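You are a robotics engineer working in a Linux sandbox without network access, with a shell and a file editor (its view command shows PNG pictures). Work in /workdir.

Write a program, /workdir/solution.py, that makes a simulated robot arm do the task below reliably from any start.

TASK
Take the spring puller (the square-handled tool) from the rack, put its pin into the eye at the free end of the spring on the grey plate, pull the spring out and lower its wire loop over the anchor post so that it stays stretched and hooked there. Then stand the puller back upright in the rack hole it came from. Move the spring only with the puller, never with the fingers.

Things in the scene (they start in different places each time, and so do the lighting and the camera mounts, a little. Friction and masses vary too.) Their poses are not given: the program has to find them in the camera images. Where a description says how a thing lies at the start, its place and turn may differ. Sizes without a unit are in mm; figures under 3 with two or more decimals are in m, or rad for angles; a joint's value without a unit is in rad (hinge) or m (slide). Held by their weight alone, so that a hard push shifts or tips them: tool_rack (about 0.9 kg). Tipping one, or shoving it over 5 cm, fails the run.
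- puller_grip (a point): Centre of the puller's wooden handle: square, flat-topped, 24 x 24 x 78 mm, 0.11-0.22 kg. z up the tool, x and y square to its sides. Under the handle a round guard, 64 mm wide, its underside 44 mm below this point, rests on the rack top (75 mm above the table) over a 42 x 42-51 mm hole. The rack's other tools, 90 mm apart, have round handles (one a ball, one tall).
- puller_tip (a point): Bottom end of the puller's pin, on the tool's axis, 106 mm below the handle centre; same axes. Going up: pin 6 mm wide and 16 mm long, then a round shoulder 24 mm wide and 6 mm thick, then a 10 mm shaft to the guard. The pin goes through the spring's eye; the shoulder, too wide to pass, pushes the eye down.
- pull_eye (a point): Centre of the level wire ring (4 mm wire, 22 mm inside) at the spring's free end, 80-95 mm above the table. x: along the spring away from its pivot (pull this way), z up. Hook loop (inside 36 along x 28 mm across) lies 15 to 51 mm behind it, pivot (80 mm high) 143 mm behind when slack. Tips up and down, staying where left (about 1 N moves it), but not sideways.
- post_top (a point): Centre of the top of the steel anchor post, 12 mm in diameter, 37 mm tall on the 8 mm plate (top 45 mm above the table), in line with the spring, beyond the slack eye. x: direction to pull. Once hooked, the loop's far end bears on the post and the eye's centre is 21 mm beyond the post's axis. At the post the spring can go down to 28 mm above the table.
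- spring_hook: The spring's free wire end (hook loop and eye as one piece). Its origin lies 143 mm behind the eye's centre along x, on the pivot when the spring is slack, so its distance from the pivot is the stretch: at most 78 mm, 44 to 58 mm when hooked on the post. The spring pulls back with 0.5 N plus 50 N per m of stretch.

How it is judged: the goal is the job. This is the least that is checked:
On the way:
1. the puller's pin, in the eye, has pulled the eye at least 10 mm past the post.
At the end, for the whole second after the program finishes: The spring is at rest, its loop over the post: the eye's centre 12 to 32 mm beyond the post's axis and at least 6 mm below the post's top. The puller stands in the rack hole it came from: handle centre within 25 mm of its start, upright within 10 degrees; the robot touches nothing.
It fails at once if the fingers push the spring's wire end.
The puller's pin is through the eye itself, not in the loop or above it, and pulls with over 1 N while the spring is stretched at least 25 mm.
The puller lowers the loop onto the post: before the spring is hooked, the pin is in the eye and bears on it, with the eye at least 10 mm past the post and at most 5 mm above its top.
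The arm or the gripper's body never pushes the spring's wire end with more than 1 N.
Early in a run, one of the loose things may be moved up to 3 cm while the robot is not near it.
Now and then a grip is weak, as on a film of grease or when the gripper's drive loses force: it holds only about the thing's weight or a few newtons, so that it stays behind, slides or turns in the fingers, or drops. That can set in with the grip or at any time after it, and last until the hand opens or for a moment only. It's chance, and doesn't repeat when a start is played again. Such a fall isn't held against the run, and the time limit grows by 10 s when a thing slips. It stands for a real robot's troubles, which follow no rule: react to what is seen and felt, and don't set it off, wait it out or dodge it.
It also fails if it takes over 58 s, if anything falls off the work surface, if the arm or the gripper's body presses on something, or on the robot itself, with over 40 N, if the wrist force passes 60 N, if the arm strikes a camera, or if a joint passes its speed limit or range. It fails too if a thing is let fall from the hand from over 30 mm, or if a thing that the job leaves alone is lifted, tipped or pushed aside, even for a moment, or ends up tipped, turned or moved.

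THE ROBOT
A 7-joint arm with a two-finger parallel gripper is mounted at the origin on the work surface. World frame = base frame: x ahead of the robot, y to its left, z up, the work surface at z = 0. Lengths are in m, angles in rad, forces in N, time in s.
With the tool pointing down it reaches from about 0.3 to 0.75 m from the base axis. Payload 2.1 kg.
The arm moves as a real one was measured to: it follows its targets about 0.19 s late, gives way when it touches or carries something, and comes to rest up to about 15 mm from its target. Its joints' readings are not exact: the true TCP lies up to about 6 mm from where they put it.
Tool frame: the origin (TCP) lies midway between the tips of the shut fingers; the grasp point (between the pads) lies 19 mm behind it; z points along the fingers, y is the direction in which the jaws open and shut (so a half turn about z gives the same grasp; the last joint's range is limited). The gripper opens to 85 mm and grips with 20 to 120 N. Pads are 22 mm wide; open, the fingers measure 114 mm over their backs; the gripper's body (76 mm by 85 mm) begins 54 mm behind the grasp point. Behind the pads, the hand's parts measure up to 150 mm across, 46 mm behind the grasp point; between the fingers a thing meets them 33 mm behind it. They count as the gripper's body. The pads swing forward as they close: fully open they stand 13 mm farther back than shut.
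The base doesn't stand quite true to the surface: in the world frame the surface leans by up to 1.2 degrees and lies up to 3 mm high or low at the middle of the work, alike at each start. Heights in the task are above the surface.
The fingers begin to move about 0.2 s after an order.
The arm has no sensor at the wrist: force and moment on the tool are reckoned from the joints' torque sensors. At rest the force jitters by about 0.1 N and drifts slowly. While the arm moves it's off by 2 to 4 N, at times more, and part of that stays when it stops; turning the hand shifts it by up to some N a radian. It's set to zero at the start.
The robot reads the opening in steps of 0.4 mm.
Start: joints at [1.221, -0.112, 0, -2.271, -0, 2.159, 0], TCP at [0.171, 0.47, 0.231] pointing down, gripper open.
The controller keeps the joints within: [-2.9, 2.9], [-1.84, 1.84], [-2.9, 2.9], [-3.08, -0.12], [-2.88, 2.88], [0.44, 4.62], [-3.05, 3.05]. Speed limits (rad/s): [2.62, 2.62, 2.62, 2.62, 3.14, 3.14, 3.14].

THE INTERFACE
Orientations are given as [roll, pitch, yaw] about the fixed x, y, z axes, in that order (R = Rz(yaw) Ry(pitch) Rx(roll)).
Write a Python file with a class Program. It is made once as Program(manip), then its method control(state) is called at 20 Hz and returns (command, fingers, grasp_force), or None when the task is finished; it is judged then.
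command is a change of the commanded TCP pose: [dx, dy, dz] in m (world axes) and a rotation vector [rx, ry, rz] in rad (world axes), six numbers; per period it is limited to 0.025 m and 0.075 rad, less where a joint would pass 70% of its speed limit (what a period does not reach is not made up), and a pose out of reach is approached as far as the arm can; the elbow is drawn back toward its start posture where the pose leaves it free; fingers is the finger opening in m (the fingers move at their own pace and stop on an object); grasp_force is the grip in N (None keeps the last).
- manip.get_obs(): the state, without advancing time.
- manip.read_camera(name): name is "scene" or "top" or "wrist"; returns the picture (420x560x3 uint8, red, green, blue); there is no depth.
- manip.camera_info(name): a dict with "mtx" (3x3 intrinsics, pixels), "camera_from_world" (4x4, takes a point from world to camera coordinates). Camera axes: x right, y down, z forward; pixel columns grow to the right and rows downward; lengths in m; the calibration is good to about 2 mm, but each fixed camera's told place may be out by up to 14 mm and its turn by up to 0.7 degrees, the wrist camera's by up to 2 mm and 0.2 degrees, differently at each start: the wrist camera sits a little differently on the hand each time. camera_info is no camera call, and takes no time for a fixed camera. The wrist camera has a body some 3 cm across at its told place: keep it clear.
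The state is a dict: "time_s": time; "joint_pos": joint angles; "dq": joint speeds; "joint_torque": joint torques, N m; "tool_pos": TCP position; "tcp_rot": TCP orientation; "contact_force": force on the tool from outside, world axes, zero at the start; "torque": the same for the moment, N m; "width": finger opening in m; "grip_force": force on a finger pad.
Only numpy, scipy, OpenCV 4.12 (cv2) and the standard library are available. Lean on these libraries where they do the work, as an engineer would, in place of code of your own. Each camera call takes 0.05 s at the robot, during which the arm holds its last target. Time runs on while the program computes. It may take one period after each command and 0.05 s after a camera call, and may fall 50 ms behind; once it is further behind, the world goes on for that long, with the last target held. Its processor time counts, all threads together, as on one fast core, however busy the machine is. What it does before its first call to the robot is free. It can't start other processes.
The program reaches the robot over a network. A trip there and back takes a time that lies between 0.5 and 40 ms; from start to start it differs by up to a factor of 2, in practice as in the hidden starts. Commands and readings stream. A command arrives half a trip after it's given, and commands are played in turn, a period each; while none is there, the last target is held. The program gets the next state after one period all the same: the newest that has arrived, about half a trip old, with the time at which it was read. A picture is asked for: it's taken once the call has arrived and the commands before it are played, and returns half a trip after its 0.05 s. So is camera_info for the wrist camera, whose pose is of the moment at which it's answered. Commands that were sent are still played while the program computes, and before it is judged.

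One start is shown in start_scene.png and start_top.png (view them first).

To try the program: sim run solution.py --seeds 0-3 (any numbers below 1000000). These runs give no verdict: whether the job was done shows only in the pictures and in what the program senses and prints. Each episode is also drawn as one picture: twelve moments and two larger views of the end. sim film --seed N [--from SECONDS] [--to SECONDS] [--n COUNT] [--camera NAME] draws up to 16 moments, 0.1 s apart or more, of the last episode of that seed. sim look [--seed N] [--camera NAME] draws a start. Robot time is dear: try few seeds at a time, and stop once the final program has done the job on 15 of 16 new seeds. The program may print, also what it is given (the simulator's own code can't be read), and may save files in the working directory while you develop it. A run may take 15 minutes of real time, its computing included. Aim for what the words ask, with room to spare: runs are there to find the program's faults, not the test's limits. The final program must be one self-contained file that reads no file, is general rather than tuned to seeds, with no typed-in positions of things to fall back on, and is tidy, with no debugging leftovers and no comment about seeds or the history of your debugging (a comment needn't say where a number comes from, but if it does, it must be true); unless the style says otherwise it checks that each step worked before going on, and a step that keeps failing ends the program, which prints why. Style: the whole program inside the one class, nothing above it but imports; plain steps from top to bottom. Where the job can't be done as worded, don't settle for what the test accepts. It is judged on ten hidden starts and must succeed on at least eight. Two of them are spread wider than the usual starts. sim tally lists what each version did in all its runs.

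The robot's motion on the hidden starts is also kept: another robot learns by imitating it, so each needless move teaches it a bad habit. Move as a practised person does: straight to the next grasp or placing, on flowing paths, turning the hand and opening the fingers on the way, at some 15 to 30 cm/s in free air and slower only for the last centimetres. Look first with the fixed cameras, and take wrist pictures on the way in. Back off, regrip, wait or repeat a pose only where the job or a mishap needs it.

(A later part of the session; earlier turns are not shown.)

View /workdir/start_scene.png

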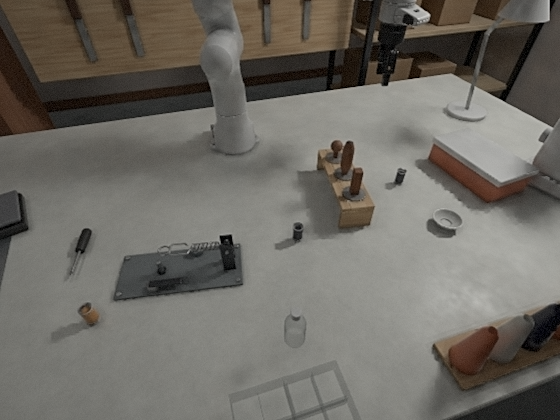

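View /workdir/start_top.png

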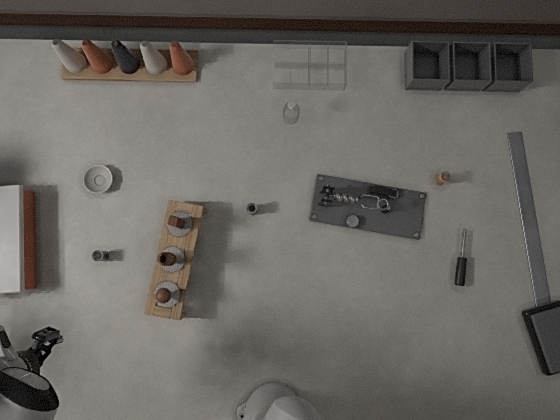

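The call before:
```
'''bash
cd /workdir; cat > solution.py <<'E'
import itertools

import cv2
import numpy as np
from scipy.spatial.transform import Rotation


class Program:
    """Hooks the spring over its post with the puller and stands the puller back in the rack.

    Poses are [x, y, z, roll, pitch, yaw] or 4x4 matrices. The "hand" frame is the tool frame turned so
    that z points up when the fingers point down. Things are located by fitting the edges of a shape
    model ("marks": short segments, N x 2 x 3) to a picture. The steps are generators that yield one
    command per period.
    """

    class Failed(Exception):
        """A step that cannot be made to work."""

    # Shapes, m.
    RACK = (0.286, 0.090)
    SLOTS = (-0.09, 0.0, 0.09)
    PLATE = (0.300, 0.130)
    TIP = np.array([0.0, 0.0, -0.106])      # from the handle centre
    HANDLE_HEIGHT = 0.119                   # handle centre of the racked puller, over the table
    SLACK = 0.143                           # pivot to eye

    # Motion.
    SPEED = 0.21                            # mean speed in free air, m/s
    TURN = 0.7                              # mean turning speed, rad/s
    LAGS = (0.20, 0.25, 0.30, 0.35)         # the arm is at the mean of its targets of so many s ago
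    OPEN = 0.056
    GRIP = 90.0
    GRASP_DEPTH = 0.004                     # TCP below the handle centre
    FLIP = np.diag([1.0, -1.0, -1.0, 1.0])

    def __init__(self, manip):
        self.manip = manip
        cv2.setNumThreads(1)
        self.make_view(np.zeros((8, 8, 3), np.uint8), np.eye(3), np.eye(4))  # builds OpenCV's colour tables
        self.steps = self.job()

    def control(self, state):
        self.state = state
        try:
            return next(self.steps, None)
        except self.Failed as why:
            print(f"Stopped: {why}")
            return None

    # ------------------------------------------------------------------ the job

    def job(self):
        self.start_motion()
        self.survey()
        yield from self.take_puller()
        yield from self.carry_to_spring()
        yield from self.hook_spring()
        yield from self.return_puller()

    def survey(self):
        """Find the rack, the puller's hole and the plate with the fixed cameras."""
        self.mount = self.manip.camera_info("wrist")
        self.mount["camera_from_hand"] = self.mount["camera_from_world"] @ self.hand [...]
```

View /tmp/z.png

```text
seed 0: ran (20.42 s, 0.1 s of it while the program computed)
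  peaks (forces smoothed over 0.04 s; joint_speed as a share of its limit): {'wrist_N': 4.72, 'joint_speed': 0.3}
seed 0 drawn, picture: /workdir/pics/film_18_0.png
0 0.0 [0.4825 0.3437 0.     0.     0.     0.0312] 0.51
1 0.0 [0.4505 0.3553 0.     0.     0.     0.0312] 0.32
2 1.23 [ 0.4716  0.3393  0.0065 -0.     -0.0003  0.0385] 0.27
3 1.85 [ 0.4714  0.3382  0.0075  0.     -0.0005  0.0386] 0.32
3 1.85 [ 0.3812  0.3376  0.1262 -0.0006 -0.0004 -0.2454] 0.47
4 4.02 [-0.0017  0.0005  0.0006  0.001   0.0005 -0.    ] 0.44
5 5.98 [ 0.4406 -0.228   0.001   0.0008 -0.0013  4.3775 -0.1226  0.0503  0.0994  0.    ] 0.32
6 6.55 [ 0.437  -0.2218  0.0028 -0.0021 -0.0007  4.3715 -0.1221  0.0478  0.1192  0.    ] 0.34
7 7.01 [-0.0008  0.0008 -0.0006  0.0053  0.0006  0.0002] 0.4
7 7.01 [ 0.4368 -0.2226  0.0044 -0.0016  0.0007  4.3726 -0.1191  0.0493  0.1623  0.    ] 0.32
8 9.78 [-0.0006  0.0013 -0.0009  0.0028  0.0005  0.0004] 0.37
11 14.12 [ 0.4365 -0.2226  0.0062 -0.0007  0.0015  4.3743 -0.1176  0.0498  0.05    0.    ] 0.29
12 15.89 [-0.0015  0.0005  0.0002  0.0086  0.001   0.0003] 0.42
13 18.86 [ 0.3813  0.3347  0.1256  0.0016 -0.0026  0.0322] 0.5
0.00 [171.1 469.1 229.6] goal [-221.4  128.2    5.6] trim [0 0 0 0 0 0] F [0. 0. 0.] w85.6 g0 cpu191
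0.33 [171.1 469.1 229.6] goal [-221.4  128.2    5.6] trim [ 0  0  0  0  0 -1] F [-0.1 -0.1 -0.1] w85.6 g0 cpu1
0.43 [171.9 468.7 229.5] goal [-220.6  127.9    5.5] trim [ 1 -1  0  0  0 -2] F [-1.9  0.5 -0.1] w85.6 g0 cpu1
0.53 [180.5 464.6 228.6] goal [-212.1  123.8    4.6] trim [ 2 -1  0  0  0 -3] F [-2.1  1.1 -0.8] w75.6 g0 cpu0
0.63 [196.6 456.6 227.2] goal [-196.   115.7    3.2] trim [ 2 -2  0  0  0 -3] F [-0.6  0.4 -0.8] w61.4 g0 cpu0
0.73 [215.6 446.6 225.9] goal [-177.   105.7    1.9] trim [ 2 -2  1  1 -1 -3] F [ 0.5  1.7 -1.9] w56.1 g0 cpu0
0.83 [234.7 435.8 225. ] goal [-157.8   95.     1. ] trim [ 1 -2  1  1 -1 -3] F [-0.3  1.3  1. ] w56.1 g0 cpu0
0.93 [253.2 424.9 224.5] goal [-139.4   84.     0.5] trim [ 0 -1  1  1 -2 -2] F [ 0.5 -0.2 -1.2] w56.1 g0 cpu1
1.03 [271.2 413.5 224.4] goal [-121.3   72.7    0.4] trim [-1 -1  2  2 -3 -1] F [ 1.4  0.6 -0.2] w56.1 g0 cpu0
1.13 [288.9 401.4 224.3] goal [-103.6   60.5    0.3] trim [-1 -1  2  2 -3 -1] F [ 1.1  0.4 -1.6] w56.1 g0 cpu1
1.23 [305.8 388.7 224.2] goal [-86.7  47.8   0.2] trim [-2 -1  2  2 -4  0] F [ 2.1 -1.3 -1.2] w56.1 g0 cpu5
1.40 [330.7 368.8 224.6] goal [-51.   33.   -5.9] trim [-2  0  2  2 -5 -1] F [ 2.2 -0.1 -1.8] w56.1 g0 cpu0
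1.50 [341.8 360.4 225.3] goal [-39.8  24.6  -5.2] trim [-1  1  2  2 -5 -2] F [ 1.2 -0.1 -1.1] w56.1 g0 cpu0
1.60 [355.4 352.  226.2] goal [-26.2  16.2  -4.2] trim [ 0  1  2  2 -6 -3] F [ 1.9 -0.5 -1.2] w56.1 g0 cpu2
1.70 [368.  344.3 226.8] goal [-13.6   8.5  36.4] trim [ 2  2  2  2 -7 -3] F [ 1.9 -1.9 -1.2] w56.1 g0 cpu3
1.80 [376.3 338.9 227.3] goal [-5.3  3.1 36.8] trim [ 3  3  2  2 -8 -4] F [ 3.4 -2.3 -1.9] w56.1 g0 cpu0
1.97 [380.2 336.  227.9] goal [ -1.1  -1.7 105.8] trim [ 3  3  2  1 -8 -5] F [ 3.3 -1.6 -2. ] w56.1 g0 cpu56
2.07 [380.1 336.  227.5] goal [ -1.1  -1.7 105.3] trim [ 4  3  2  1 -9 -6] F [ 3.  -1.7 -1.7] w56.1 g0 cpu1
2.17 [381.  336.6 223.5] goal [ -0.3  -1.  101.4] trim [  4   3   1   1 -10  -6] F [ 3.3 -1.4 -1.1] w56.1 g0 cpu0
2.27 [382.2 337.5 214.1] goal [ 1.  -0.1 91.9] trim [  4   3   1   0 -10  -5] F [ 1.2 -2.2  0.6] w56.1 g0 cpu0
2.37 [382.9 338.1 199.4] goal [ 1.6  0.4 77.2] trim [  4   3   0   0 -10  -3] F [ 2.3 -3.9 -1.3] w56.1 g0 cpu0
2.47 [382.7 338.3 181.8] goal [ 1.5  0.7 59.6] trim [  3   2   0   1 -10  -2] F [ 2.6 -3.1 -0.1] w56.1 g0 cpu2
2.57 [382.3 338.2 164.8] goal [ 1.1  0.6 42.6] trim [  3   2   0   1 -10  -3] F [ 3.6 -3.6 -0.1] w56.1 g0 cpu0
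2.67 [382.3 337.7 150.1] goal [ 1.1  0.  28. ] trim [  3   2   1   2 -10  -4] F [ 3.2 -3.3 -0.4] w56.1 g0 cpu1
2.77 [382.8 336.9 138.1] goal [ 1.5 -0.8 15.9] trim [  3   2   1   3 -10  -5] F [ 2.7 -3.6 -0.9] w56.1 g0 cpu0
2.87 [383.1 336.1 128.9] goal [ 1.9 -1.5  6.7] trim [  3   3   2   4 -10  -6] F [ 2.1 -4.5 -0.5] w56.1 g0 cpu1
2.97 [383.3 335.7 123.4] goal [ 2.1 -2.   1.2] trim [ 2  3  2  6 -9 -7] F [ 3.3 -3.6 -0.2] w56.1 g0 cpu0
3.07 [383.4 335.8 121.8] goal [ 2.2 -1.8 -0.3] trim [ 2  3  2  8 -9 -8] F [ 3.9 -3.4 -0.6] w56.1 g0 cpu0
3.17 [383.5 336.3 121.9] goal [ 2.3 -1.3 -0.2] trim [ 1  4  2 10 -9 -9] F [ 3.8 -3.8 -0.5] w56.1 g0 cpu0
3.27 [383.5 336.8 122. ] goal [ 2.3 -0.8 -0.1] trim [  1   4   2  12  -8 -10] F [ 3.8 -4.  -0.4] w45.1 g0 cpu0
3.37 [383.4 337.3 122.1] goal [ 2.2 -0.3 -0.1] trim [  0   4   2  14  -8 -10] F [ 3.5 -4.4 -0.5] w30.2 g0 cpu0
3.47 [383.9 338.6 123.2] goal [   2.7    1.  -134. ] trim [ -1   4   2  16  -7 -11] F [ 2.5 -4.  -1.5] w23.1 g87 cpu2
3.57 [383.1 338.4 122.6] goal [   1.9    0.7 -134.6] trim [ -2   4   2  18  -6 -12] F [ 2.4 -4.8  2.1] w23.1 g87 cpu0
3.67 [383.1 338.4 122.6] goal [   1.9    0.8 -134.5] trim [ -2   5   2  19  -6 -13] F [ 2.8 -3.9 -1.6] w23.1 g87 cpu2
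3.77 [383.3 338.9 123.6] goal [   2.1    1.3 -133.5] trim [ -3   5   2  20  -5 -13] F [ 2.6 -3.9 -3.5] w23.1 g87 cpu0
3.87 [383.9 340.4 129.3] goal [   2.7    2.7 -127.8] trim [ -3   4   3  20  -4 -13] F [ 2.  -4.3 -4.4] w23.1 g87 cpu0
3.97 [383.3 341.1 142.5] goal [   2.1    3.4 -114.6] trim [ -4   4   4  21  -4 -13] F [ 1.5 -3.5 -4.6] w23.1 g87 cpu0
4.13 [382.8 342.3 180.3] goal [-54.2 582.7 -73. ] trim [ -4   3   5  20  -3 -13] F [ 3.3 -4.2 -2.6] w23.1 g87 cpu17
4.23 [382.6 342.6 203.7] goal [-54.3 583.  -49.7] trim [ -4   3   6  20  -3 -13] F [ 3.6 -4.  -3.3] w23.1 g87 cpu2
4.33 [381.4 341.7 225.8] goal [-55.6 582.1 -27.6] trim [ -4   2   6  19  -2 -13] F [ 1.9 -3.4 -4. ] w23.1 g87 cpu0
4.43 [380.9 340.4 244.7] goal [-56.  580.9  -8.6] trim [ -4   2   6  18  -2 -13] F [ 2.3 -2.5 -2.7] w23.1 g87 cpu0
4.53 [380.8 336.7 255.8] goal [-56.1 577.1   2.4] trim [ -5   1   6  17  -1 -13] F [ 2.  -3.9 -1.2] w23.1 g87 cpu1
4.63 [381.9 330.1 259.7] goal [-55.1 570.5   6.3] trim [ -5   0   6  16   0 -12] F [ 1.2 -2.5 -1.2] w23.1 g87 cpu1
4.73 [383.8 320.2 258.7] goal [-53.2 560.6   5.4] trim [ -5  -1   5  15   0 -10] F [ 1.7 -2.  -1.2] w23.1 g87 cpu0
4.83 [385.9 305.8 255.9] goal [-51.1 546.2   2.6] trim [-5 -2  5 14  0 -9] F [ 2.1 -2.1 -2.3] w23.1 g87 cpu0
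4.93 [388.8 286.7 253.7] goal [-48.1 527.2   0.3] trim [-5 -3  6 13  0 -7] F [ 2.2 -1.3 -3.3] w23.1 g87 cpu0
5.03 [392.5 264.  252.9] goal [-44.5 504.4  -0.4] trim [-5 -3  6 13  0 -6] F [ 2.4 -2.5 -1.9] w23.1 g87 cpu1
5.13 [395.8 238.4 253.3] goal [-41.1 478.8  -0. ] trim [-6 -3  6 13 -1 -5] F [ 2.1 -3.  -2.3] w23.1 g87 cpu0
5.23 [398.7 210.9 254.4] goal [-38.3 451.3   1. ] trim [-6 -3  7 12 -1 -4] F [ 2.4 -2.9 -1.4] w23.1 g87 cpu0
5.33 [401.1 182.  255.4] goal [-35.9 422.4   2. ] trim [-7 -3  7 12 -1 -3] F [ 1.9 -1.8 -3.6] w23.1 g87 cpu0
5.43 [403.2 152.  256.1] goal [-33.7 392.5   2.8] trim [-7 -2  7 12 -1 -2] F [ 2.6 -4.5 -2.1] w23.1 g87 cpu0
5.53 [405.2 121.4 256.5] goal [-31.8 361.8   3.1] trim [-7 -2  7 12 -2 -1] F [ 2.8 -3.7 -2.7] w23.1 g87 cpu0
5.63 [407.1  90.3 256.6] goal [-29.8 330.7   3.2] trim [-8 -1  7 12 -2  0] F [ 1.7 -2.4 -2.5] w23.1 g87 cpu0
5.73 [409.1  59.  256.5] goal [-27.9 299.5   3.1] trim [-8 -1  6 11 -2  1] F [ 3.4 -3.9 -0.9] w23.1 g87 cpu1
5.83 [411.   28.  256.4] goal [-25.9 268.4   3. ] trim [-8  0  6 11 -2  2] F [ 2.4 -1.8 -2.8] w23.1 g87 cpu1
5.93 [412.2  -2.6 255.7] goal [-24.8 237.8   2.3] trim [-8  1  6 11 -2  2] F [ 3.1 -3.9 -2.2] w23.1 g87 cpu3
6.10 [410.4 -50.4 254.1] goal [-25.1 197.   -0.3] trim [-7  1  6 10 -2  3] F [ 2.4 -2.6 -3.8] w23.1 g87 cpu41
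6.20 [409.7 -72.2 255. ] goal [-25.8 175.2   0.6] trim [-6  0  6  9 -2  4] F [ 3.4 -2.7 -2.4] w23.1 g87 cpu0
6.30 [411.  -95.6 256.4] goal [-24.6 151.9   2. ] trim [-5  0  6  8 -2  4] F [ 2.2 -1.3 -2.4] w23.1 g87 cpu2
6.40 [ 413.1 -124.3  257.4] goal [-22.5 123.1   3. ] trim [-4 -1  6  7 -1  5] F [ 2.9 -3.6 -1.5] w23.1 g87 cpu1
6.50 [ 414.7 -153.4  257.9] goal [-20.8  94.    3.5] trim [-3 -2  5  6 -1  5] F [ 1.6 -4.1 -1.2] w23.1 g87 cpu1
6.66 [ 417.3 -191.5  257.6] goal [-14.8  50.2  31.5] trim [-1 -1  5  6 -1  5] F [ 2.5 -2.9 -1.6] w23.1 g87 cpu31
6.76 [ 419.6 -207.4  257. ] goal [-12.5  34.3  30.8] trim [ 1 -1  5  6 -1  5] F [ 1.2 -1.8 -2.5] w23.1 g87 cpu0
6.86 [ 422.4 -220.7  256.3] goal [-9.7 21.  30.2] trim [ 2 -2  4  6 -2  6] F [ 1.4 -2.3 -2.7] w23.1 g87 cpu0
6.96 [ 425.2 -231.9  253.9] goal [-6.8  9.7 27.7] trim [ 4 -2  4  6 -3  6] F [ 1.3 -3.5 -0.5] w23.1 g87 cpu0
7.12 [ 428.2 -242.3  240.2] goal [-2.   2.3 16.1] trim [ 5 -2  4  6 -3  6] F [ 1.2 -3.3 -0.7] w23.1 g87 cpu60
7.22 [ 429.5 -243.8  232.2] goal [-0.7  0.7  8.1] trim [ 6 -2  3  6 -4  6] F [ 2.4 -3.2 -1.9] w23.1 g87 cpu2
7.33 [ 431.1 -243.2  227.5] goal [0.9 1.3 3.4] trim [ 7 -1  3  6 -7  7] F [ 2.8 -4.2 -2.5] w23.1 g87 cpu1
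7.42 [ 432.4 -242.4  225.7] goal [2.2 2.1 1.6] trim [ 7 -1  3  7 -9  7] F [ 2.6 -4.3 -2.5] w23.1 g87 cpu0
7.53 [ 433.2 -242.7  225.6] goal [ 3.   1.8 29.5] trim [  8  -1   3   7 -12   7] F [ 3.2 -4.2 -2.2] w23.1 g87 cpu0
7.62 [ 433.4 -243.7  225.9] goal [ 3.3  0.8 29.8] trim [  8  -1   3   8 -14   7] F [ 3.5 -3.6 -2.7] w23.1 g87 cpu2
7.72 [ 433.3 -244.6  225.9] goal [ 3.2 -0.1 29.8] trim [  7  -1   2   8 -15   7] F [ 3.6 -3.2 -2.7] w23.1 g87 cpu0
7.83 [ 433.4 -244.9  224.3] goal [ 3.2 -0.4 28.2] trim [  7  -1   2   8 -16   7] F [ 3.8 -3.4 -1.9] w23.1 g87 cpu0
7.92 [ 433.2 -244.7  220. ] goal [ 3.1 -0.2 23.9] trim [  6  -1   2   8 -17   7] F [ 4.4 -3.7 -1.7] w23.1 g87 cpu0
8.03 [ 432.8 -244.3  213.2] goal [ 2.6  0.2 17.1] trim [  6  -1   1   8 -17   7] F [ 3.5 -3.7 -1. ] w23.1 g87 cpu2
8.12 [ 432.1 -243.9  205.5] goal [24.1 63.  44.5] trim [  6  -1   1   8 -18   7] F [ 3.6 -3.1 -1.1] w23.1 g87 cpu0
8.22 [ 431.3 -243.8  198.9] goal [23.3 63.2 37.9] trim [  5  -1   1   8 -18   7] F [ 2.7 -3.8 -0.9] w23.1 g87 cpu1
8.32 [ 430.7 -244.   195. ] goal [22.8 62.9 34.1] trim [  5  -1   2   8 -19   7] F [ 2.3 -4.3 -0.2] w23.1 g87 cpu0
8.43 [ 430.2 -245.8  193.4] goal [22.2 61.2 32.5] trim [  5  -1   2   8 -20   7] F [ 2.3 -3.5 -0.2] w23.1 g87 cpu0
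8.53 [ 428.9 -250.1  192.2] goal [21.  56.8 31.3] trim [  5  -1   2   8 -21   7] F [ 3.  -3.2 -0.7] w23.1 g87 cpu2
8.62 [ 426.8 -256.4  190.1] goal [18.9 50.6 29.2] trim [  5  -1   2   8 -21   7] F [ 3.1 -2.7 -1.3] w23.1 g87 cpu1
8.72 [ 424.3 -263.8  186.8] goal [16.3 43.1 25.8] trim [  5  -1   2   8 -21   7] F [ 3.5 -2.1 -0.5] w23.1 g87 cpu0
8.82 [ 421.1 -272.   182.2] goal [13.1 35.  21.2] trim [  5  -1   2   7 -21   7] F [ 3.7 -1.2 -1.3] w23.1 g87 cpu0
8.93 [ 417.8 -280.1  176.7] goal [ 9.8 26.8 15.7] trim [  5  -2   1   7 -20   7] F [ 4.2 -1.4 -0.6] w23.1 g87 cpu0
9.03 [ 414.7 -287.6  171.1] goal [ 6.7 19.3 10.1] trim [  4  -3   1   6 -20   7] F [ 2.9 -2.8 -1.1] w23.1 g87 cpu3
9.12 [ 412.  -293.8  166. ] goal [ 4.1 13.2  5.1] trim [  4  -3   1   5 -19   7] F [ 3.4 -2.3 -1. ] w23.1 g87 cpu1
9.22 [ 410.2 -298.   162.3] goal [2.2 9.  1.4] trim [  4  -5   1   4 -19   7] F [ 3.7 -2.3 -0.3] w23.1 g87 cpu2
9.32 [ 409.3 -300.   160.4] goal [ 1.3  6.9 -0.6] trim [  3  -6   1   3 -18   7] F [ 4.3 -1.6  0.1] w23.1 g87 cpu3
9.43 [ 409.2 -300.6  160. ] goal [ 1.2  6.3 -0.9] trim [  3  -8   1   2 -17   7] F [ 4.4 -1.4 -0.2] w23.1 g87 cpu0
9.53 [ 409.4 -301.   160.3] goal [ 1.4  5.9 -0.6] trim [  2 -10   2   1 -17   7] F [ 4.7 -1.2 -1. ] w23.1 g87 cpu0
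9.62 [ 409.  -301.9  160.3] goal [ 1.1  5.  -0.6] trim [  2 -12   2   0 -16   7] F [ 4.5 -1.1 -1.1] w23.1 g87 cpu0
9.72 [ 408.5 -303.3  160.3] goal [ 0.5  3.6 -0.7] trim [  1 -13   2  -1 -15   7] F [ 4.6 -1.9 -1.3] w23.1 g87 cpu1
9.89 [ 407.8 -305.9  160.2] goal [ 0.3  1.4 35. ] trim [  1 -14   2  -2 -14   7] F [ 4.4 -2.1 -0.8] w23.1 g87 cpu26
9.99 [ 407.6 -306.8  160.1] goal [ 0.   0.5 34.9] trim [  1 -14   2  -3 -13   7] F [ 4.2 -2.4 -0.5] w23.1 g87 cpu0
10.09 [ 407.6 -307.2  160. ] goal [ 0.1  0.2 34.8] trim [  1 -14   3  -4 -12   7] F [ 4.  -1.9 -0.3] w23.1 g87 cpu1
10.19 [ 407.6 -307.1  159.7] goal [ 0.   0.2 34.5] trim [  1 -14   3  -5 -12   8] F [ 4.3 -2.   0.4] w23.1 g87 cpu0
10.29 [ 407.5 -307.1  158.6] goal [-0.1  0.2 33.4] trim [  1 -14   3  -6 -11   8] F [ 4.5 -2.5  0.6] w23.1 g87 cpu0
10.39 [ 407.8 -307.7  155.9] goal [ 0.2 -0.4 30.7] trim [  1 -15   2  -6 -11   8] F [ 3.8 -1.9  0.8] w23.1 g87 cpu1
10.49 [ 408.  -308.7  151.1] goal [ 0.5 -1.4 25.9] trim [  1 -14   2  -7 -11   8] F [ 3.9 -0.9  0.5] w23.1 g87 cpu1
10.59 [ 408.3 -309.7  144.7] goal [ 0.7 -2.4 19.5] trim [  1 -14   1  -7 -11   8] F [ 4.  -0.8  0.8] w23.1 g87 cpu0
10.69 [ 408.4 -310.5  137.6] goal [ 0.8 -3.1 12.4] trim [  1 -13   1  -7 -11   8] F [ 4.7 -1.   0.5] w23.1 g87 cpu0
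10.79 [ 408.5 -310.6  131.2] goal [ 1.  -3.3  6. ] trim [  1 -13   0  -7 -12   8] F [ 3.8 -1.1  1. ] w23.1 g87 cpu0
10.89 [ 408.7 -310.5  126.8] goal [ 1.2 -3.1  1.6] trim [  1 -12   0  -8 -13   7] F [ 3.8 -0.6  1.4] w23.1 g87 cpu1
11.06 [ 409.2 -309.9  124.9] goal [ -3.5 -17.2  -0.3] trim [  1 -12   0  -8 -14   7] F [ 4.  -0.8  0.6] w23.1 g87 cpu10
11.16 [ 409.3 -309.8  124.9] goal [ -3.4 -17.1  -0.3] trim [  0 -11   1  -8 -15   6] F [ 3.4 -0.8  0.3] w23.1 g87 cpu0
11.26 [ 409.4 -309.6  124.8] goal [ -3.2 -16.9  -0.4] trim [  0 -10   1  -8 -15   6] F [ 3.2 -1.1  0.3] w23.1 g87 cpu0
11.36 [ 409.7 -308.8  124.4] goal [ -3.  -16.1  -0.9] trim [  0 -10   1  -8 -16   5] F [ 2.7 -1.3 -0.1] w23.1 g87 cpu1
11.46 [ 410.6 -306.7  123.5] goal [ -2.1 -14.   -1.7] trim [ -1  -9   1  -8 -17   5] F [ 3.3 -1.8 -0.5] w23.1 g87 cpu0
11.56 [ 412.  -303.4  122.3] goal [ -0.7 -10.7  -2.9] trim [ -1  -9   2  -9 -18   3] F [ 3.  -1.4 -0.6] w23.1 g87 cpu0
11.66 [ 413.6 -299.6  121.3] goal [ 0.9 -6.9 -3.9] trim [ -1  -9   2  -9 -18   2] F [ 3.  -1.5 -0.4] w23.1 g87 cpu0
11.76 [ 414.6 -297.5  121. ] goal [ 1.9 -4.8 -4.2] trim [ -2  -8   3  -9 -19   0] F [ 2.4 -4.  -0.4] w23.1 g87 cpu0
11.86 [ 413.8 -298.2  121.3] goal [ 1.1 -5.5 -3.9] trim [ -2  -7   4 -10 -19  -2] F [ 4.3 -1.8 -1.6] w23.1 g87 cpu0
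11.96 [ 413.5 -297.8  121.8] goal [ 0.8 -5.1 -3.5] trim [ -2  -6   5 -10 -19  -4] F [ 4.5 -3.3 -2.7] w23.1 g87 cpu0
12.06 [ 413.  -297.5  122.2] goal [ 0.3 -4.8 -3.1] trim [ -2  -4   6 -10 -19  -6] F [ 4.3 -3.7 -3. ] w23.1 g87 cpu2
12.16 [ 412.6 -297.   122.7] goal [-0.1 -4.3 -2.5] trim [ -2  -3   7 -11 -19  -7] F [ 4.  -4.1 -2.8] w23.1 g87 cpu1
12.26 [ 412.1 -296.6  123.5] goal [-0.6 -3.9 -1.7] trim [ -2  -2   7 -11 -19  -7] F [ 3.4 -4.  -2.9] w23.1 g87 cpu2
12.36 [ 411.8 -295.9  124.3] goal [-0.9 -3.2 -0.9] trim [ -2  -2   8 -12 -19  -8] F [ 3.  -3.8 -2.6] w23.1 g87 cpu0
12.53 [ 412.1 -294.   125.4] goal [  -0.6   -1.3 -134.8] trim [ -2  -1   8 -12 -19  -8] F [ 3.2 -4.  -2.7] w23.1 g87 cpu20
12.62 [ 412.4 -293.1  125.8] goal [  -0.3   -0.4 -134.5] trim [ -2  -1   7 -12 -18  -8] F [ 3.2 -3.9 -2.7] w23.1 g87 cpu0
12.72 [ 412.6 -292.5  125.9] goal [  -0.1    0.2 -134.3] trim [ -2  -1   7 -13 -17  -9] F [ 3.2 -3.8 -2.7] w23.1 g87 cpu0
12.82 [ 413.1 -292.5  126.9] goal [   0.4    0.2 -133.3] trim [ -2  -1   7 -13 -17  -9] F [ 3.7 -3.7 -3.2] w23.1 g87 cpu2
12.93 [ 414.5 -293.2  131.1] goal [   1.8   -0.5 -129.1] trim [ -3  -1   7 -13 -16  -9] F [ 3.5 -4.4 -3.4] w23.1 g87 cpu2
13.03 [ 414.9 -292.9  139.9] goal [   2.2   -0.2 -120.3] trim [ -3  -1   8 -13 -15  -8] F [ 3.2 -4.7 -3.6] w23.1 g87 cpu0
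13.12 [ 414.5 -292.3  154.9] goal [   1.8    0.4 -105.3] trim [ -4  -1   8 -13 -13  -8] F [ 2.6 -4.  -3.1] w23.1 g87 cpu1
13.22 [ 414.5 -292.1  175.1] goal [  32.4 -625.6  -87. ] trim [ -4  -1   8 -13 -12  -8] F [ 2.7 -5.  -3.4] w23.1 g87 cpu0
13.32 [ 414.4 -292.1  197.8] goal [  32.3 -625.6  -64.2] trim [ -5  -1   8 -13 -11  -8] F [ 0.6 -5.4 -2.3] w23.1 g87 cpu0
13.43 [ 413.9 -292.   220. ] goal [  31.8 -625.4  -42. ] trim [ -5  -2   8 -13 -10  -8] F [ 0.7 -2.9 -2.3] w23.1 g87 cpu0
13.53 [ 413.2 -291.   239.1] goal [  31.1 -624.4  -23. ] trim [ -5  -2   8 -13  -9  -8] F [ 1.  -3.1 -1.2] w23.1 g87 cpu1
13.62 [ 412.5 -287.5  252.9] goal [  30.4 -620.9   -9.2] trim [ -6  -2   7 -13  -7  -8] F [ 2.8 -6.2 -2.1] w23.1 g87 cpu0
13.72 [ 412.3 -280.8  260.6] goal [  30.2 -614.3   -1.4] trim [ -6  -2   7 -13  -5  -8] F [ 3.  -5.6 -2.6] w23.1 g87 cpu0
13.82 [ 413.  -271.7  263.4] goal [  30.9 -605.1    1.4] trim [ -7  -2   6 -13  -4  -8] F [ 2.9 -5.5 -1.8] w23.1 g87 cpu0
13.93 [ 413.2 -259.3  262.2] goal [  31.1 -592.7    0.2] trim [ -7  -2   6 -13  -2  -8] F [ 1.6 -5.5 -1.3] w23.1 g87 cpu0
14.03 [ 412.7 -243.   259.9] goal [  30.6 -576.5   -2.2] trim [ -8  -2   6 -13  -2  -9] F [ 2.2 -4.7 -2.5] w23.1 g87 cpu1
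14.12 [ 412.  -223.2  258.2] goal [  29.9 -556.7   -3.8] trim [ -8  -1   6 -13  -2  -9] F [ 2.4 -4.5 -2.1] w23.1 g87 cpu6
14.29 [ 409.7 -186.4  258.4] goal [  27.6 -519.9   -3.6] trim [ -8  -1   6 -12  -2  -9] F [ 2.3 -3.6 -2.3] w23.1 g87 cpu1
14.39 [ 407.8 -165.4  259.4] goal [  25.7 -498.9   -2.6] trim [ -8   0   6 -12  -2  -9] F [ 2.2 -7.5 -1.8] w23.1 g87 cpu0
14.49 [ 406.6 -135.4  260.1] goal [  24.5 -468.9   -2. ] trim [ -8   0   6 -11  -2  -9] F [ 2.9 -5.7 -1.7] w23.1 g87 cpu0
14.59 [ 405.5 -101.3  260.8] goal [  23.4 -434.7   -1.2] trim [ -9   0   6 -10  -3 -10] F [ 2.4 -5.2 -3.3] w23.1 g87 cpu1
14.69 [403.6 -67.1 261.6] goal [  21.5 -400.6   -0.5] trim [ -9   0   6 -10  -3 -10] F [ 2.9 -3.4 -3.3] w23.1 g87 cpu0
14.79 [401.  -34.5 262.1] goal [  18.9 -368.     0.1] trim [ -9   0   6  -9  -3 -10] F [ 3.3 -4.4 -2.3] w23.1 g87 cpu0
14.89 [398.3  -3.3 262.5] goal [  16.2 -336.7    0.4] trim [ -9  -1   6  -8  -3 -11] F [ 3.5 -4.7 -1.7] w23.1 g87 cpu1
14.99 [395.8  27.4 262.7] goal [  13.7 -306.     0.6] trim [ -9  -1   6  -8  -3 -11] F [ 1.7 -3.9 -1.5] w23.1 g87 cpu0
15.09 [392.7  57.7 262.1] goal [  10.6 -275.8    0.1] trim [ -8  -2   6  -7  -3 -11] F [ 2.  -4.  -0.3] w23.1 g87 cpu2
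15.19 [387.7  86.9 260.8] goal [   5.6 -246.6   -1.3] trim [ -8  -2   6  -6  -3 -12] F [ 3.  -4.2 -0.8] w23.1 g87 cpu0
15.29 [382.9 114.9 261.1] goal [   0.8 -218.5   -0.9] trim [ -7  -2   6  -5  -3 -12] F [ 3.5 -4.7 -2.2] w23.1 g87 cpu0
15.39 [379.4 142.3 262.5] goal [  -2.7 -191.1    0.5] trim [ -6  -2   6  -4  -2 -12] F [ 1.9 -4.2 -2.6] w23.1 g87 cpu1
15.49 [377.  169.1 264.1] goal [  -5.1 -164.4    2. ] trim [ -5  -1   6  -3  -2 -12] F [ 1.1 -4.1 -1.5] w23.1 g87 cpu0
15.59 [375.1 195.4 265. ] goal [  -7. -138.    3.] trim [ -4  -1   5  -2  -1 -12] F [ 3.6 -4.5 -2.5] w23.1 g87 cpu0
15.69 [373.5 221.  265.3] goal [  -8.6 -112.4    3.3] trim [ -3   0   5  -1  -1 -12] F [ 4.5 -2.5 -2. ] w23.1 g87 cpu1
15.79 [372.  245.3 265.2] goal [-10.1 -88.2   3.2] trim [ -1   0   5  -1  -1 -12] F [ 2.3 -2.2 -3.1] w23.1 g87 cpu0
15.89 [371.6 266.3 264.9] goal [-10.5 -67.1   2.9] trim [  0   0   4   0  -1 -12] F [ 1.2 -2.2 -1.9] w23.1 g87 cpu5
16.06 [372.8 294.2 263.9] goal [-10.1 -40.1   2.9] trim [  2   1   4   0  -1 -12] F [ 2.2 -2.1 -2.1] w23.1 g87 cpu0
16.16 [374.1 305.8 263.1] goal [ -8.8 -28.5   2.1] trim [  3   2   4   0  -2 -11] F [ 1.8 -3.  -2.6] w23.1 g87 cpu0
16.26 [375.6 316.9 262.6] goal [ -7.3 -17.4 137.6] trim [  5   3   4   0  -3 -11] F [ 1.6 -3.2 -0.9] w23.1 g87 cpu0
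16.36 [376.9 325.7 261.9] goal [ -6.   -8.6 136.9] trim [  6   4   4   1  -4 -10] F [ 0.6 -3.2 -0.9] w23.1 g87 cpu2
16.46 [378.1 331.2 260.6] goal [ -4.8  -3.1 135.6] trim [ 7  4  4  1 -5 -9] F [ 1.8 -2.9 -1.5] w23.1 g87 cpu1
16.56 [380.  333.6 258.1] goal [ -2.9  -0.7 133.1] trim [ 8  5  4  2 -6 -9] F [ 2.4 -2.5 -1.3] w23.1 g87 cpu2
16.66 [382.6 334.7 253.5] goal [ -0.3   0.4 128.5] trim [ 9  5  4  2 -7 -9] F [ 1.4 -2.1 -1.4] w23.1 g87 cpu1
16.76 [385.6 336.  246.4] goal [  2.7   1.7 121.4] trim [ 8  5  4  2 -8 -8] F [ 1.7 -1.6 -1.6] w23.1 g87 cpu1
16.86 [387.8 336.9 235.4] goal [  4.8   2.6 110.4] trim [ 8  4  4  2 -8 -8] F [ 2.8 -2.  -0.8] w23.1 g87 cpu2
16.96 [388.5 337.1 221. ] goal [ 5.6  2.8 96. ] trim [ 7  4  3  2 -9 -8] F [ 2.4 -4.3 -1.6] w23.1 g87 cpu0
17.06 [388.2 337.  204.7] goal [ 5.3  2.7 79.7] trim [ 7  4  3  2 -9 -8] F [ 3.2 -2.2 -0.1] w23.1 g87 cpu0
17.16 [387.4 336.6 188. ] goal [ 4.5  2.3 63. ] trim [  6   3   3   2 -10  -8] F [ 2.2 -2.7 -1. ] w23.1 g87 cpu0
17.26 [386.4 336.  172.1] goal [ 3.5  1.8 47.1] trim [  6   3   4   2 -11  -7] F [ 2.2 -3.4 -2. ] w23.1 g87 cpu0
17.36 [385.6 335.5 157.7] goal [ 2.7  1.2 32.7] trim [  6   3   4   2 -11  -7] F [ 2.3 -3.6 -1.8] w23.1 g87 cpu2
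17.46 [384.9 335.1 145.3] goal [ 2.   0.8 20.3] trim [  6   3   4   2 -12  -7] F [ 1.5 -5.1 -2.1] w23.1 g87 cpu0
17.56 [384.5 334.8 135.5] goal [ 1.6  0.5 10.5] trim [  6   3   4   2 -13  -7] F [ 1.2 -4.9 -3.9] w23.1 g87 cpu0
17.66 [384.2 334.8 128.9] goal [1.3 0.5 3.9] trim [  5   3   4   3 -14  -7] F [ 0.7 -4.4 -4.2] w23.1 g87 cpu2
17.76 [384.2 334.9 126. ] goal [1.3 0.6 1. ] trim [  5   2   4   3 -15  -6] F [ 0.6 -3.  -3.4] w23.1 g87 cpu0
17.86 [384.5 335.2 125.7] goal [1.6 0.9 0.7] trim [  5   2   4   3 -17  -6] F [ 0.6 -2.7 -3.1] w23.1 g87 cpu1
17.96 [384.9 335.7 125.7] goal [  2.    1.4 -89.3] trim [  4   2   4   3 -18  -6] F [ 0.8 -3.2 -1.6] w34.1 g0 cpu1
18.06 [385.2 336.3 125.8] goal [  2.3   2.  -89.2] trim [  4   1   4   3 -19  -6] F [ 1.3 -3.1 -1.2] w49.0 g0 cpu0
18.16 [385.3 336.6 125.8] goal [  2.4   2.3 -89.2] trim [  3   1   3   4 -20  -6] F [ 1.4 -3.  -1.3] w56.1 g0 cpu1
18.26 [385.6 336.7 126.5] goal [  2.7   2.4 -88.5] trim [  3   0   3   4 -21  -5] F [ 1.1 -3.2 -2.1] w56.1 g0 cpu0
18.36 [387.4 337.5 131.3] goal [  4.5   3.2 -83.7] trim [  2   0   4   3 -20  -5] F [ 1.6 -4.  -3.1] w56.1 g0 cpu2
18.46 [388.9 336.9 142.1] goal [  6.    2.6 -72.8] trim [  1  -1   4   3 -20  -5] F [ 2.8 -3.8 -1.8] w56.1 g0 cpu0
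18.56 [390.  335.4 159.4] goal [  7.1   1.1 -55.6] trim [  0  -1   5   3 -19  -5] F [ 2.1 -3.  -1.4] w56.1 g0 cpu0
18.66 [390.4 334.5 180.3] goal [  7.5   0.3 -34.7] trim [ -1  -1   5   4 -17  -5] F [ 2.1 -1.9 -2.1] w56.1 g0 cpu0
18.76 [389.9 334.2 200. ] goal [  7.   -0.1 -15. ] trim [ -1  -1   6   4 -15  -5] F [ 1.8 -2.3 -1.1] w56.1 g0 cpu0
18.86 [388.7 334.  213.5] goal [ 5.8 -0.3 -1.5] trim [ -2  -1   5   5 -12  -4] F [ 2.8 -3.  -0.3] w56.1 g0 cpu5
```

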